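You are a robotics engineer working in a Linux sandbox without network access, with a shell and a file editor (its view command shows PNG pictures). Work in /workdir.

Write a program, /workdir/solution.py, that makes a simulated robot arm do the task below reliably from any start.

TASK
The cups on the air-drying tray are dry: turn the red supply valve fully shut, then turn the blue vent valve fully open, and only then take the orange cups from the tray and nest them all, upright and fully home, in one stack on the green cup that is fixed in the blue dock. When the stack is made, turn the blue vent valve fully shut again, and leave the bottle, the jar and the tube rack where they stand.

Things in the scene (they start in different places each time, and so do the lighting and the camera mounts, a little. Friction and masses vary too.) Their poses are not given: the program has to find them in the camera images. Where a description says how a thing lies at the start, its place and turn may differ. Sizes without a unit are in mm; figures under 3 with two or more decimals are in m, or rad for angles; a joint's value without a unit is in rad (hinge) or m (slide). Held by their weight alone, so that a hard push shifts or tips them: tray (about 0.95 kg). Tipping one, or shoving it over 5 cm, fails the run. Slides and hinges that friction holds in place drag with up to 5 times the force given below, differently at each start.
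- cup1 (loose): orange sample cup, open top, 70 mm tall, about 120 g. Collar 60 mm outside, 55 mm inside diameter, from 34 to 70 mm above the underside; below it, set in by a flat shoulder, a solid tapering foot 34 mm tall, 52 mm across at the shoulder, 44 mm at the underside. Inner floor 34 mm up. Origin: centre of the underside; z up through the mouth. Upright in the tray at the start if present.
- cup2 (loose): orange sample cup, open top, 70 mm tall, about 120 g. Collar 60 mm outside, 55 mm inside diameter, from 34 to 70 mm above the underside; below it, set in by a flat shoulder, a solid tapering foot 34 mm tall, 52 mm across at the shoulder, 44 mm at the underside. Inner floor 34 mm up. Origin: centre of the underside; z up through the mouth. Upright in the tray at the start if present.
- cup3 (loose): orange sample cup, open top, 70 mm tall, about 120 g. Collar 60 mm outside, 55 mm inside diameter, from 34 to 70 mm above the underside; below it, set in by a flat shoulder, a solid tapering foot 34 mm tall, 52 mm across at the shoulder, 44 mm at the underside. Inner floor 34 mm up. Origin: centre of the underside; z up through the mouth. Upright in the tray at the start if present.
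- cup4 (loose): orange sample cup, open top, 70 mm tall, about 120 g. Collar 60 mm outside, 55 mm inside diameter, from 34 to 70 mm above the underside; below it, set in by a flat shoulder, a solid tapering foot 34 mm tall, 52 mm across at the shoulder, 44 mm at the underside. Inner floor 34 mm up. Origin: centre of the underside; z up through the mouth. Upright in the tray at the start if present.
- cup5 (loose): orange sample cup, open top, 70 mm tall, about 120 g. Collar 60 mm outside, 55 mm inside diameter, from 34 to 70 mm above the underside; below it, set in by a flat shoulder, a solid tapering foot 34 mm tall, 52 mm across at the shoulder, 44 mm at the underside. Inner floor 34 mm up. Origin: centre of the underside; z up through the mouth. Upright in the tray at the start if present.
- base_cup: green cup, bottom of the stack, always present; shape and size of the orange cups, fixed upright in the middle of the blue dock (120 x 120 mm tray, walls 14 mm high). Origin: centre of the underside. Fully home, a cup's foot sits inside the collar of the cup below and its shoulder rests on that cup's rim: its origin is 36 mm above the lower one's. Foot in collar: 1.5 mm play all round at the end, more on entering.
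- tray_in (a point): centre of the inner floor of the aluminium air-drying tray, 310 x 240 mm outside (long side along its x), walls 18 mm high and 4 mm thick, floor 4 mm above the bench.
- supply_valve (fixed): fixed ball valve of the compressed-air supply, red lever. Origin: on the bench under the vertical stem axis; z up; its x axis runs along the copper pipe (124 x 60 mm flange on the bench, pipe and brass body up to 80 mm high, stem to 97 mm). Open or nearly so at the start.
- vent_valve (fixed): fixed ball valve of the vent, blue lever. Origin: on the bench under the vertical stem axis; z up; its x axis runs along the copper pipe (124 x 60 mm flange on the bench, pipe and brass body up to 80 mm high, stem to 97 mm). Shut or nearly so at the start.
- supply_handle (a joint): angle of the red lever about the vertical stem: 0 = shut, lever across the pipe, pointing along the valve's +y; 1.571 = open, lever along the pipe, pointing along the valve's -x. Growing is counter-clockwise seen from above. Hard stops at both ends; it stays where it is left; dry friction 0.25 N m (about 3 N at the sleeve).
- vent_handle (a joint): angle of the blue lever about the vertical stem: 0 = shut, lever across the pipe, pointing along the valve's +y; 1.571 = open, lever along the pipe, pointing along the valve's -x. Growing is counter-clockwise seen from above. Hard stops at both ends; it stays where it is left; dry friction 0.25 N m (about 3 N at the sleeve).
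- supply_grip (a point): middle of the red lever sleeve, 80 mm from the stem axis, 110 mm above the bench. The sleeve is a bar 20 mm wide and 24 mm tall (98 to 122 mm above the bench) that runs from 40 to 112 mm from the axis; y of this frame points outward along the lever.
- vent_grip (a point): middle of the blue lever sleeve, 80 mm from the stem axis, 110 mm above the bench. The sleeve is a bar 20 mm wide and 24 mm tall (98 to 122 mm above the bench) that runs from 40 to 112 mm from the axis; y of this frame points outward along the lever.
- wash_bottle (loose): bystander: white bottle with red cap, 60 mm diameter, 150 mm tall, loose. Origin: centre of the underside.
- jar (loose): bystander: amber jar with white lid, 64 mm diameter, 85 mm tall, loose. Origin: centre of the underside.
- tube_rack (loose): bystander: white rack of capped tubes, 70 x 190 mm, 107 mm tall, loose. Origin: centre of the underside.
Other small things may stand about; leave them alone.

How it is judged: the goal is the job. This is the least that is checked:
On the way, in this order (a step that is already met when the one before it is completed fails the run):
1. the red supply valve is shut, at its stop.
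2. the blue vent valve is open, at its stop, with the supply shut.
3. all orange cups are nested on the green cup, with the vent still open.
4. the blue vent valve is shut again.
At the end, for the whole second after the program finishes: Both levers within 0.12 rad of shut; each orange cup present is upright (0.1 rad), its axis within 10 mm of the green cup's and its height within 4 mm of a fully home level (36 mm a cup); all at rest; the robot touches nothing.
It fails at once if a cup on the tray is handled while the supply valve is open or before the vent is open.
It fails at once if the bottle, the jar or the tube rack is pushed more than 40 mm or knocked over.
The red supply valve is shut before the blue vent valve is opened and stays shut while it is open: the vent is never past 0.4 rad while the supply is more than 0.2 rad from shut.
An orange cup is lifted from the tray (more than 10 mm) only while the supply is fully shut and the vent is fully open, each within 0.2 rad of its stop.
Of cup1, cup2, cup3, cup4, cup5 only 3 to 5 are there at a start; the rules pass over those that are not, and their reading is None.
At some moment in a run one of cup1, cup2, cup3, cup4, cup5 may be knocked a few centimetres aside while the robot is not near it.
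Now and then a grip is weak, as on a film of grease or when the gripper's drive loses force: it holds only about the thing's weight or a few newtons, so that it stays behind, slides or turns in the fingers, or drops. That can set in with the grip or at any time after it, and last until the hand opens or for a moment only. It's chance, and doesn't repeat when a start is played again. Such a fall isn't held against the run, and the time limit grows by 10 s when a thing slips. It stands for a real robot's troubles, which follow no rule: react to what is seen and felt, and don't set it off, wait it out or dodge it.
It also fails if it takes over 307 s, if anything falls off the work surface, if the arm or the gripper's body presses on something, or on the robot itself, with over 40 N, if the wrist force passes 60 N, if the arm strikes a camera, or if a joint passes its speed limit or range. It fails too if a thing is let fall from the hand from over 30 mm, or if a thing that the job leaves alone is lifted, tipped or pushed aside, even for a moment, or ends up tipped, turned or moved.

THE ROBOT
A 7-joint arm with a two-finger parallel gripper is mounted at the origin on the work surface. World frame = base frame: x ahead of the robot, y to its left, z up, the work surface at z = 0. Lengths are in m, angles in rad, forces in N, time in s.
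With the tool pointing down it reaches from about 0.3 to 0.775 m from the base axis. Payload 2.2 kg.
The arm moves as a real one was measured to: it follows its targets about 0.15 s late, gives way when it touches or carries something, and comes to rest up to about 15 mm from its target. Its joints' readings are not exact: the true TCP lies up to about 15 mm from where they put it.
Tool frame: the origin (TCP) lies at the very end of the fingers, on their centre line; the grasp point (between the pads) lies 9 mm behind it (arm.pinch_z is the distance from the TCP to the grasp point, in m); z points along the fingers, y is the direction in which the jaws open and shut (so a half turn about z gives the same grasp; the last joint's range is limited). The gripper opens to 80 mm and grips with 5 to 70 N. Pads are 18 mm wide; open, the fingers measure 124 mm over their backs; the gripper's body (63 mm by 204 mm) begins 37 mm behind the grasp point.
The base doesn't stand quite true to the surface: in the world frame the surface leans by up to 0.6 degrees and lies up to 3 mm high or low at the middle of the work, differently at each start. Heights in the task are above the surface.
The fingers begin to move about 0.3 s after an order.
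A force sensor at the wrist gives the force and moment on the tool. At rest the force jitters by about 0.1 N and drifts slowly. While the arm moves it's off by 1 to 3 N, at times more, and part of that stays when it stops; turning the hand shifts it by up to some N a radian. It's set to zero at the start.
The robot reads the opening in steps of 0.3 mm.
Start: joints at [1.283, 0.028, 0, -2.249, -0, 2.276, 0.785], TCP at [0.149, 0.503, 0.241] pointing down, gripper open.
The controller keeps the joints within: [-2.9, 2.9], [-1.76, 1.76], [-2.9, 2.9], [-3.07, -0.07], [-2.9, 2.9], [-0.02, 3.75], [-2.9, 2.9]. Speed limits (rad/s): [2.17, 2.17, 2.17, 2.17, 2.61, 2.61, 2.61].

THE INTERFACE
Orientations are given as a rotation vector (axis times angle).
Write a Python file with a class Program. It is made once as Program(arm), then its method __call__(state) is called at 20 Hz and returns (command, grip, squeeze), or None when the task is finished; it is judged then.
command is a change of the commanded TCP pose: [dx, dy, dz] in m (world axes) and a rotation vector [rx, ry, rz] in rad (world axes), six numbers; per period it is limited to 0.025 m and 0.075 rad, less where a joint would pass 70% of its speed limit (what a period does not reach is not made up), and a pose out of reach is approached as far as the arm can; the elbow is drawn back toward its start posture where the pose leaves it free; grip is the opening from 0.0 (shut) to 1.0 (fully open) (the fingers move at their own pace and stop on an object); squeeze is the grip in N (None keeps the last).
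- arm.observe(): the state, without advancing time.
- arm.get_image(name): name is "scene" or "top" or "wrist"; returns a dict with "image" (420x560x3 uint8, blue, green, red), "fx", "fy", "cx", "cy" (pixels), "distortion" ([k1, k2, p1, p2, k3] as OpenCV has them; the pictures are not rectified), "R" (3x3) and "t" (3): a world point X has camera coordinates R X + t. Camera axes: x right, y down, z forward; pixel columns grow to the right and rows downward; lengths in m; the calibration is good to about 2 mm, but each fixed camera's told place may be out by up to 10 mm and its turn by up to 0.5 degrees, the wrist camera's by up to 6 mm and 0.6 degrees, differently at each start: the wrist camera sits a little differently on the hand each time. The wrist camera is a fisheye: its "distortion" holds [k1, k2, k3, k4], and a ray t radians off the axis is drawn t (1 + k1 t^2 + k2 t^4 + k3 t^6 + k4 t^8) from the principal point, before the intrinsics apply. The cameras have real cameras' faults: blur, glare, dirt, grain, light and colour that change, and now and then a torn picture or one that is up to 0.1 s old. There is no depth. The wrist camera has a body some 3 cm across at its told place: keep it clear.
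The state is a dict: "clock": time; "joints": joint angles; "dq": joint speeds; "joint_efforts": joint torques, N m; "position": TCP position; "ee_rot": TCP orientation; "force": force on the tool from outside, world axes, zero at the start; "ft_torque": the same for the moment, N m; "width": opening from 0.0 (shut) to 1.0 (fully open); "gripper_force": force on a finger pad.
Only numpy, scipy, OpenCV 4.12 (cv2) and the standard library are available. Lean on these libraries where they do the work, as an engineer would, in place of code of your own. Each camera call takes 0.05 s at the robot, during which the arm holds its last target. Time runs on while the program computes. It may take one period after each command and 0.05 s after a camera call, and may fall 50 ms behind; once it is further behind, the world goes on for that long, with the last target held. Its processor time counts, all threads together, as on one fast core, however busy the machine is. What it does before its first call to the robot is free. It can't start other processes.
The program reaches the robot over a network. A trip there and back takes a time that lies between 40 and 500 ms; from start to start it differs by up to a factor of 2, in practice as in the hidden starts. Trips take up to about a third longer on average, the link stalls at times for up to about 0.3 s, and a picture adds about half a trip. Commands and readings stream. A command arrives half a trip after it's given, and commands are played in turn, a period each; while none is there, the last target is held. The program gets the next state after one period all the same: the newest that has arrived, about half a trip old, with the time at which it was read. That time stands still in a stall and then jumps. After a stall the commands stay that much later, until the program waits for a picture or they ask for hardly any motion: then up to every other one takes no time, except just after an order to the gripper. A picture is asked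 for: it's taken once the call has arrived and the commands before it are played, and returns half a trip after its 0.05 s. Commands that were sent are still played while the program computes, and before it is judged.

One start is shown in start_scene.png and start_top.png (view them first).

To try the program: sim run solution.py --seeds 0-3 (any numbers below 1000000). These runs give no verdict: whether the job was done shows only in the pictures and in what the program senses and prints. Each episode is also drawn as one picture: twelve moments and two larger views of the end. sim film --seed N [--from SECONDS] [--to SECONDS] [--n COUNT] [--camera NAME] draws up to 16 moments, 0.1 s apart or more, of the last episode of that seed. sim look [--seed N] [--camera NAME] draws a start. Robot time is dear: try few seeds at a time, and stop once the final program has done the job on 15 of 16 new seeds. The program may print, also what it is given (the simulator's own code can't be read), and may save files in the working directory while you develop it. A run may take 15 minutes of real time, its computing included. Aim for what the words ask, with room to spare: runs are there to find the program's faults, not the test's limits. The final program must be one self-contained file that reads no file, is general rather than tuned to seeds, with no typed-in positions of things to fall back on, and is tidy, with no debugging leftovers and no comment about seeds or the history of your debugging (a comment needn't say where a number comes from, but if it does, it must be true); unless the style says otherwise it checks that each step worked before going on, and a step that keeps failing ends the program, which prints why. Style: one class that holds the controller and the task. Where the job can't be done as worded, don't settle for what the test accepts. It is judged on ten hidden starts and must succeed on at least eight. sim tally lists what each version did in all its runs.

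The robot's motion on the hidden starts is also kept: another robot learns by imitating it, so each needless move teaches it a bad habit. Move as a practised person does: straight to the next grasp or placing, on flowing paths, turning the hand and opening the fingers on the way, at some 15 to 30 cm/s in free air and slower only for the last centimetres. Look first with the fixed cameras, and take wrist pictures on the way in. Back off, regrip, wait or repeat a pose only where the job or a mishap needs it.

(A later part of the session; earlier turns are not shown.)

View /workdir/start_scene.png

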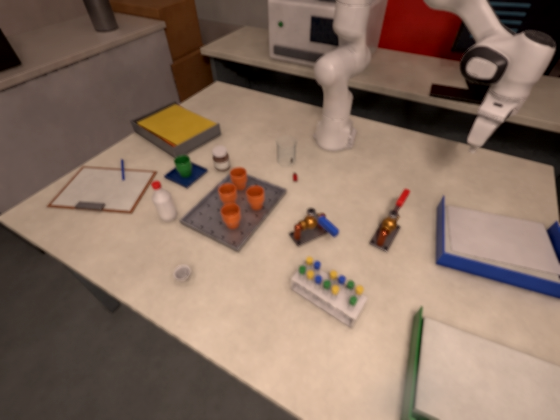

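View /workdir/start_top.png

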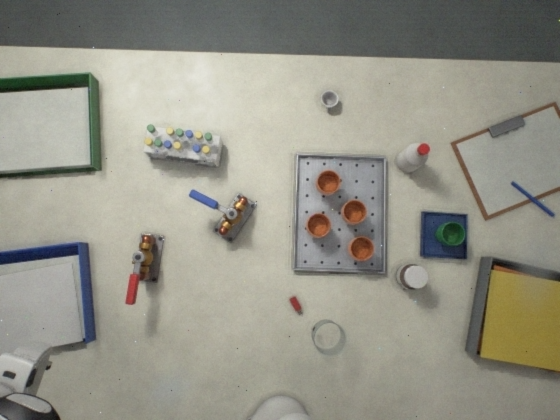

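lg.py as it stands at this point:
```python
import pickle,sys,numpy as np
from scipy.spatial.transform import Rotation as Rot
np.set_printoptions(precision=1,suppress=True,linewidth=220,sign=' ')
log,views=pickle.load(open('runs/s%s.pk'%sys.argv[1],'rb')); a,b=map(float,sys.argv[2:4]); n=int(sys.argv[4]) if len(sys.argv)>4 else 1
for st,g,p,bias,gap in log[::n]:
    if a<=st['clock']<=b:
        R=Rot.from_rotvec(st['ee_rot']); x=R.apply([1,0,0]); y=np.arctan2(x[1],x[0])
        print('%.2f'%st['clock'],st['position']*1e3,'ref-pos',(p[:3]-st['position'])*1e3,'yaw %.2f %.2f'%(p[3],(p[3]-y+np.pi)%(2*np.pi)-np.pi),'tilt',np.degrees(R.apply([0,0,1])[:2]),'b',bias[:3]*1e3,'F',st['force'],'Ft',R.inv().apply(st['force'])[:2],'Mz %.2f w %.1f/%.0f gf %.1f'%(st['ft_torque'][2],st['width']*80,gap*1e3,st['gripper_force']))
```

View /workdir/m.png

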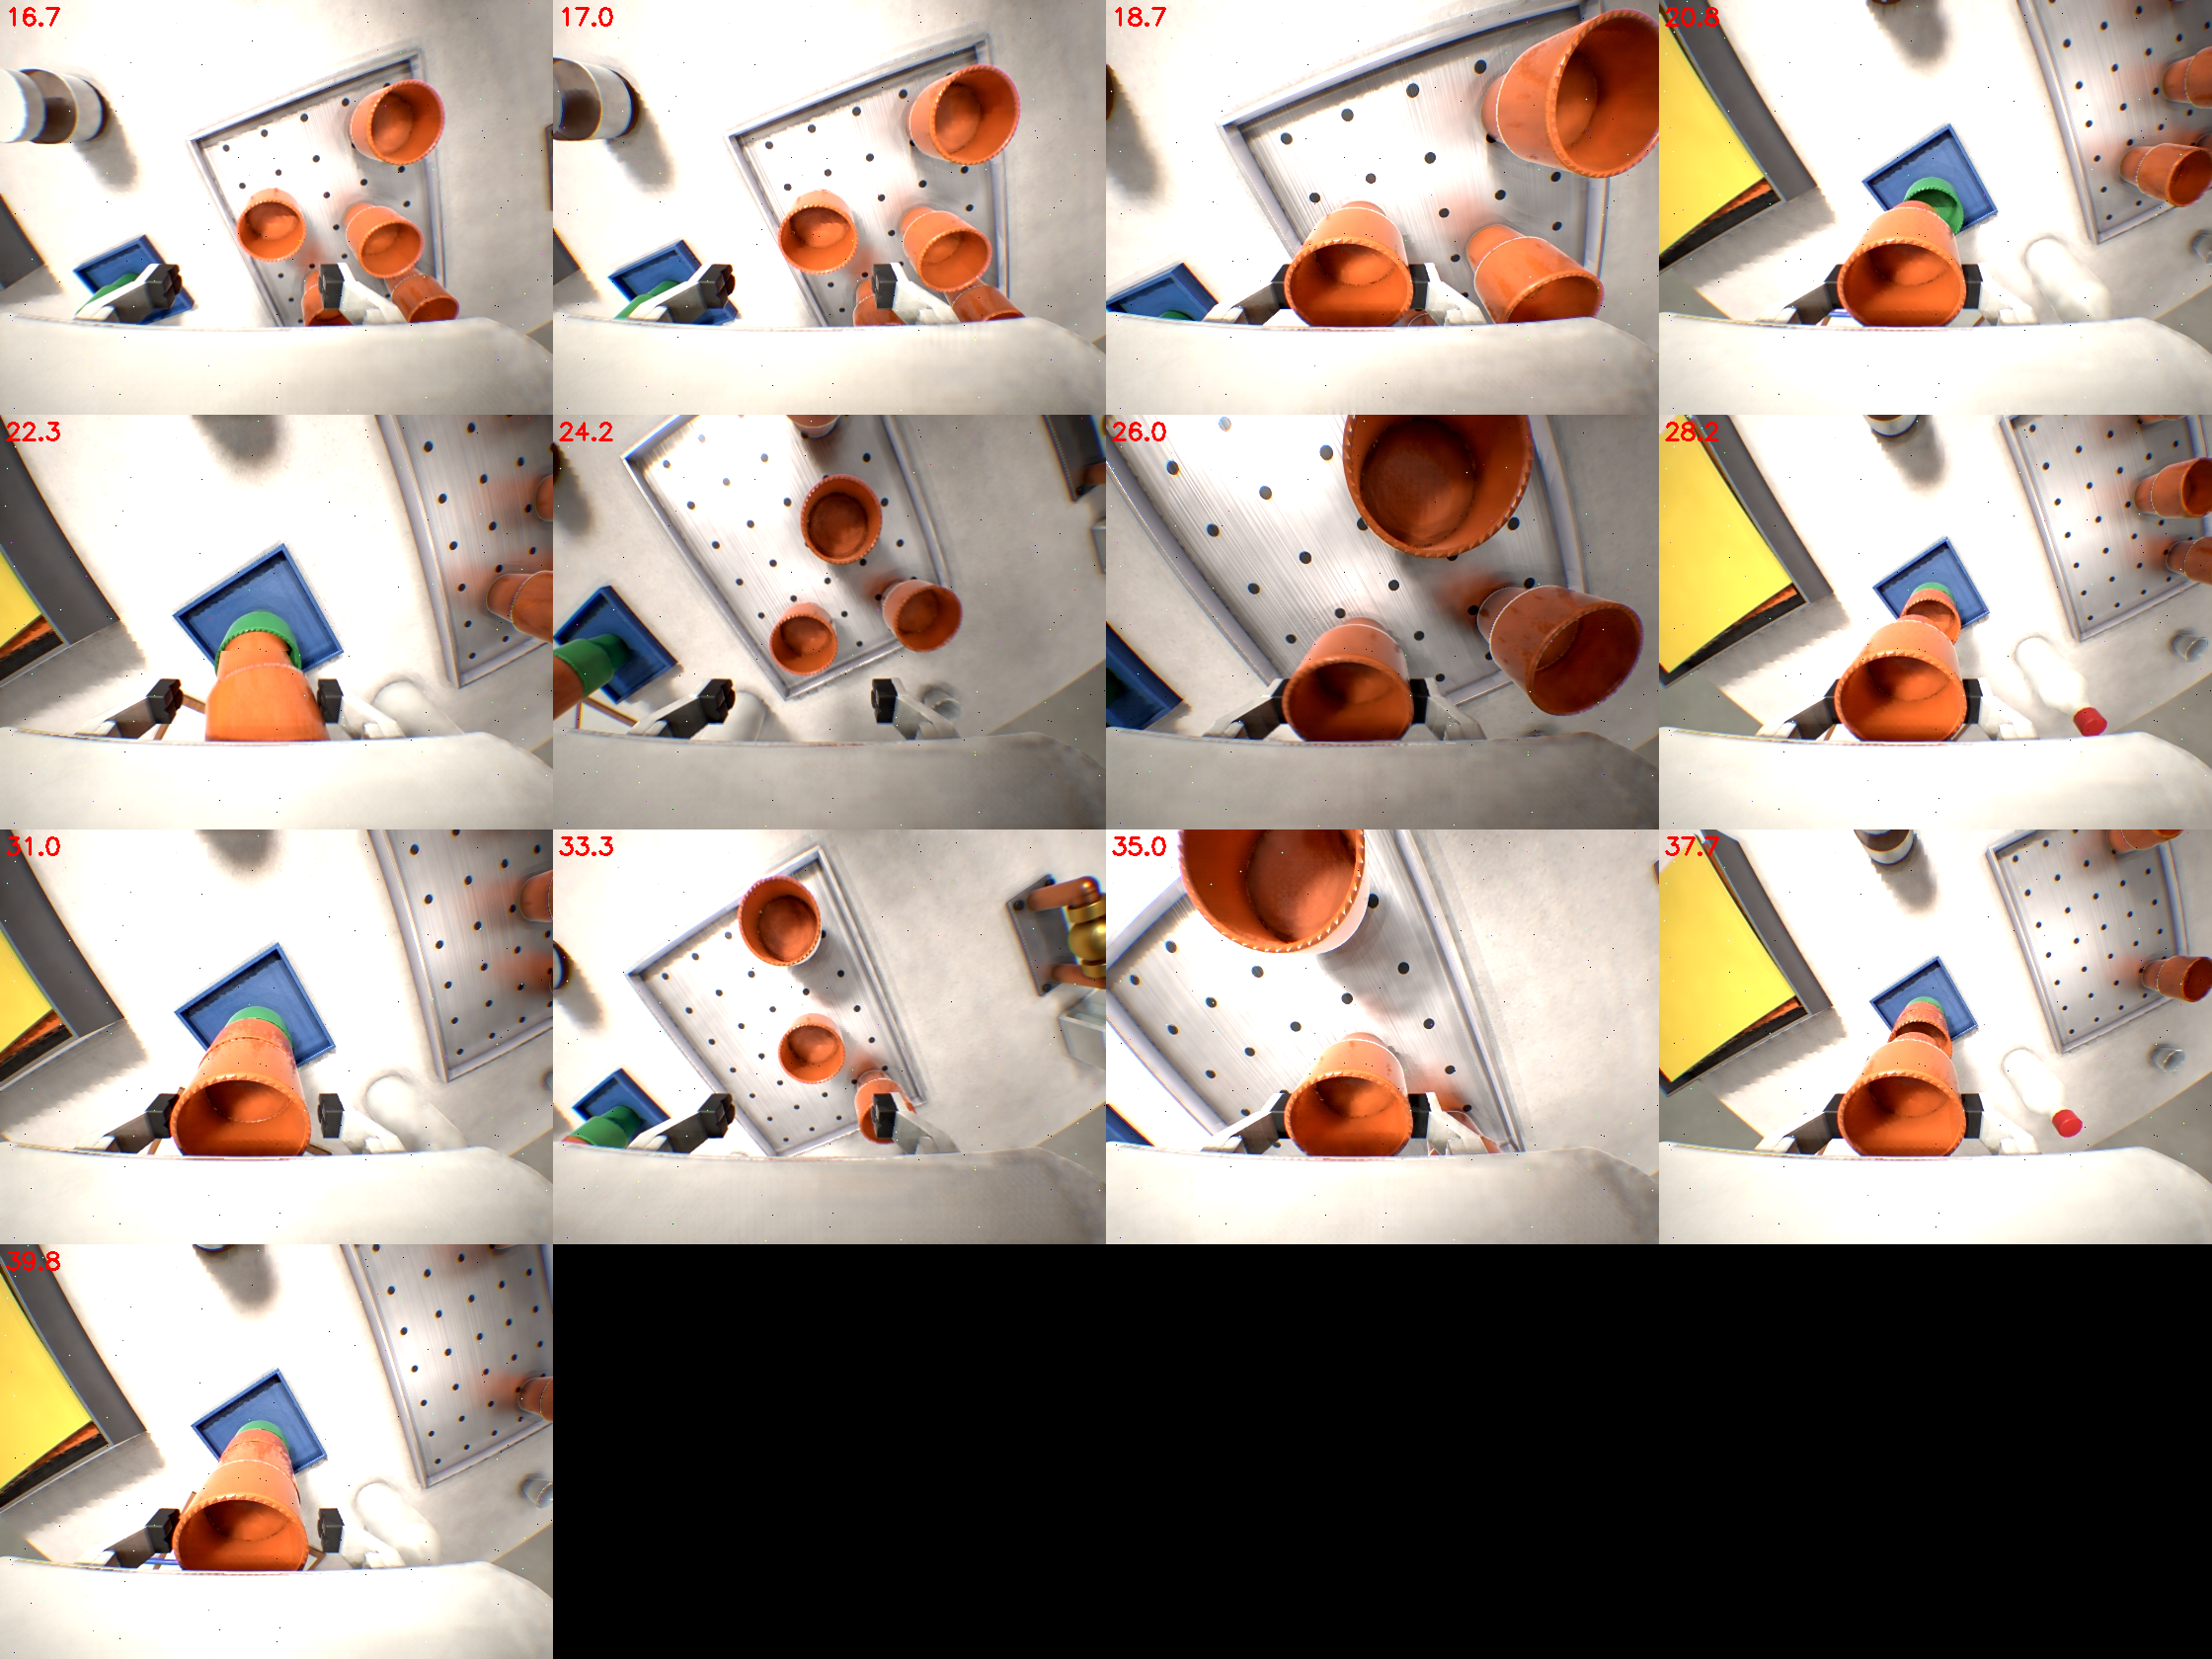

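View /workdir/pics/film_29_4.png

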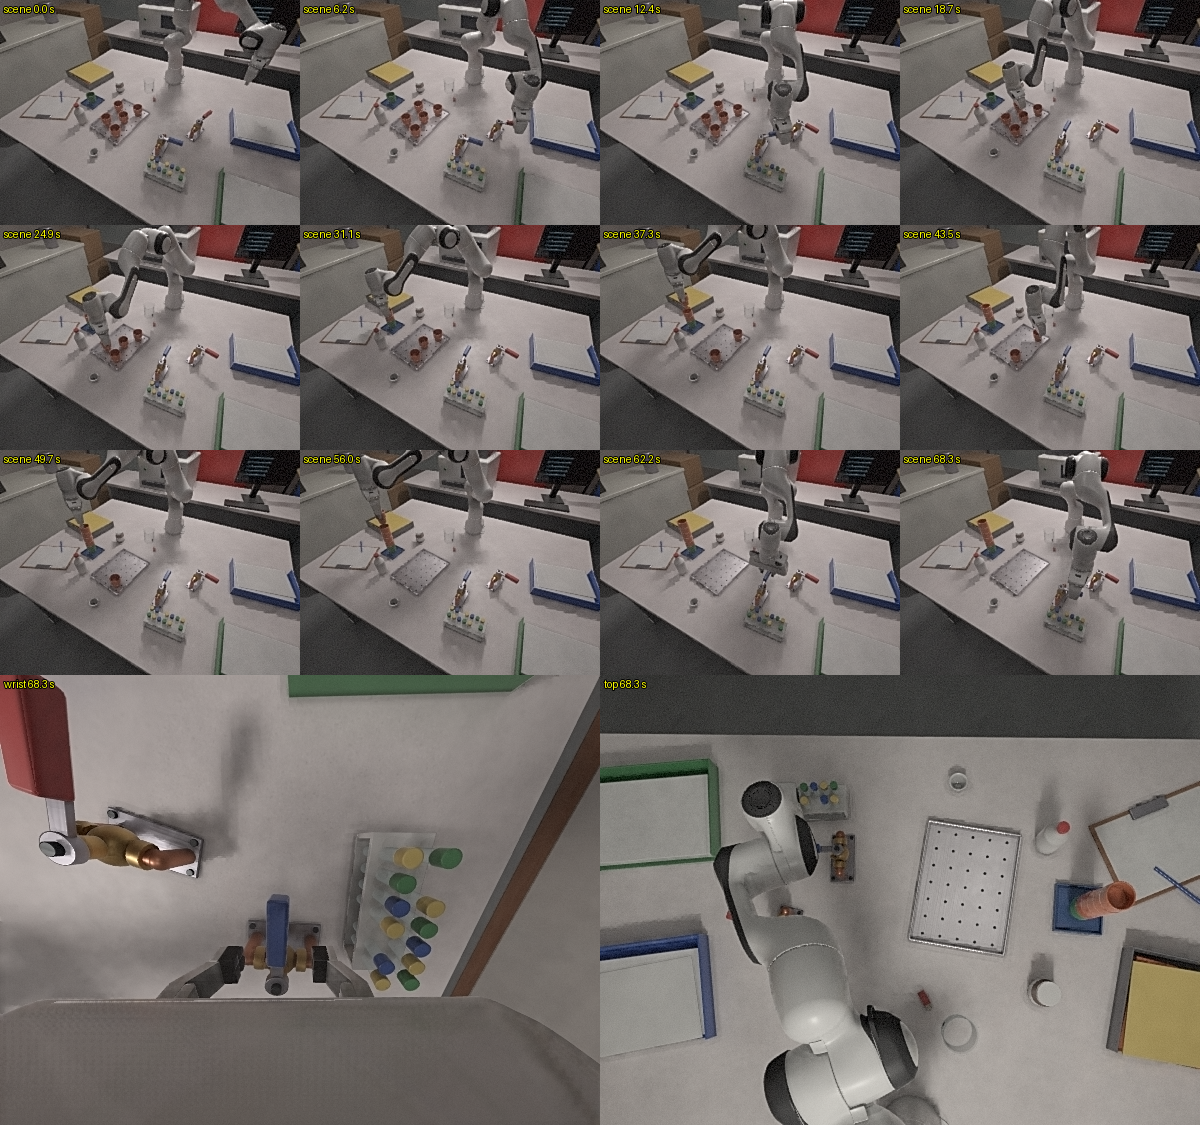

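```bash
cd /workdir; cat > idn.py <<'E'
import pickle,sys,numpy as np,cv2
from scipy.spatial.transform import Rotation as Rot
np.set_printoptions(precision=3,suppress=True,linewidth=200)
DH=[(0,.333,0),(0,0,-1),(0,.316,1),(.0825,0,1),(-.0825,.384,-1),(0,0,1),(.088,0,1)]
def fk(q,L=.107+.1122):
    R=np.eye(3);p=np.zeros(3);Z=[];O=[]
    for (a,d,al),t in zip(DH,q):
        p=p+R[:,0]*a; R=R@Rot.from_rotvec([al*np.pi/2,0,0]).as_matrix(); p=p+R[:,2]*d; R=R@Rot.from_rotvec([0,0,t]).as_matrix(); Z.append(R[:,2]);O.append(p)
    p=p+R[:,2]*L; R=R@Rot.from_rotvec([0,0,-np.pi/4]).as_matrix()
    Z=np.array(Z);return p,R,np.vstack([np.cross(Z,p-np.array(O)).T,Z.T])
def load(s):
    log,views=pickle.load(open('runs/s%s.pk'%s,'rb'))
    T=[];Q=[];QC=[];F=[];DQ=[];TAU=[]
    for st,g,p,b,gap in log:
        q=st['joints']; P=p[:3]+b[:3]; RC=Rot.from_rotvec(b[3:])*Rot.from_euler('ZXY',[p[3],np.pi,p[4]]); qc=q.copy()
        for i in range(4):
            pp,R,J=fk(qc); e=np.r_[P-pp,(RC*Rot.from_matrix(R).inv()).as_rotvec()]; qc=qc+np.linalg.pinv(J)@e
        T.append(st['clock']);Q.append(q);QC.append(qc);F.append(st['force']);DQ.append(st['dq']);TAU.append(st['joint_efforts'])
    pp,R,J=fk(q); print('fk err',(pp-st['position'])*1e3,(Rot.from_matrix(R)*Rot.from_rotvec(st['ee_rot']).inv()).as_rotvec())
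    return list(map(np.array,(T,Q,QC,F,DQ,TAU)))
if __name__=='__main__':
    T,Q,QC,F,DQ,TAU=load(sys.argv[1]); a,b=float(sys.argv[2]),float(sys.argv[3])
    im=np.full((1750,1800,3),255,np.uint8); m=(T>a)&(T<b)
    for j in range(7):
        lo,hi=QC[m,j].min()-.01,QC[m,j].max()+.01
        for A,c in ((QC,(0,0,255)),(Q,(255,0,0))):
            cv2.polylines(im,[np.c_[(T[m]-a)/(b-a)*1800,j*250+245-(A[m,j]-lo)/(hi-lo)*240].astype(np.int32)],False,c,1,cv2.LINE_AA)
        cv2.putText(im,'q%d %.2f..%.2f'%(j+1,lo,hi),(5,j*250+20),0,.7,(0,0,0),2)
    cv2.imwrite('m.png',im)
    # regress: qc(t-d)-q = tau*dq + delta*sign(dq)
    ok=(np.linalg.norm(F,axis=1)<3.5)&(T>15)&(T<60)&(np.convolve(np.r_[0,np.diff(T)]>.1,np.ones(7),'full')[:len(T)]==0)
    for d in (.1,.15,.2):
      print(d)
      for j in range(7):
        y=np.interp(T-d,T,QC[:,j])-Q[:,j]; v=DQ[:,j]; k=ok&(abs(v)>.01)
        A=np.c_[v,np.sign(v),np.gradient(v)/.05,np.ones_like(v)][k]; x=np.linalg.lstsq(A,y[k],rcond=None)[0]; print(j+1,k.sum(),(x*[1,1e3,1,1e3]),np.std(A@x-y[k])*1e3)
E
python3 idn.py 4 22 36
```

View /workdir/m.png

```text
fk err [ 0. -0. -0.] [-0. -0.  0.]
0.1
1 491 [ 0.152 10.756  0.018  1.056] 9.363861568358057
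2 523 [ 0.226 10.642  0.022 -8.006] 15.070313295297403
3 487 [ 0.065  8.524  0.003 -0.684] 8.569105311719074
4 405 [ 0.269 11.357  0.022 -9.292] 15.47094173350803
5 309 [ 0.185 23.299  0.008 -2.136] 7.055745619669706
6 484 [ 0.21  24.149  0.018 10.007] 18.24687449553846
7 359 [  0.183  31.036   0.013 -13.22 ] 9.443823083762776
0.15
1 491 [0.114 9.733 0.015 1.081] 7.732085658768968
2 523 [ 0.193  9.209  0.016 -8.145] 12.575573326635128
3 487 [ 0.013  8.828  0.002 -0.721] 8.436584458521933
4 405 [ 0.225 11.887  0.015 -9.446] 11.904256178066907
5 309 [ 0.138 23.28   0.003 -2.152] 6.777214630478978
6 484 [ 0.179 22.621  0.014  9.825] 15.252805890463353
7 359 [  0.14   29.995   0.008 -13.587] 7.862581974058903
0.2
1 491 [0.075 8.659 0.013 1.061] 7.1545173590910665
2 523 [ 0.155  8.051  0.011 -8.172] 11.018277146738646
3 487 [-0.038  8.916  0.002 -0.677] 8.42174505167099
4 405 [ 0.179 11.909  0.008 -9.66 ] 10.096220371952539
5 309 [ 0.089 23.164 -0.002 -2.166] 6.660561654368963
6 484 [ 0.144 21.22   0.01   9.821] 13.360085065285888
7 359 [  0.095  28.865   0.003 -13.873] 7.329957457476522
```

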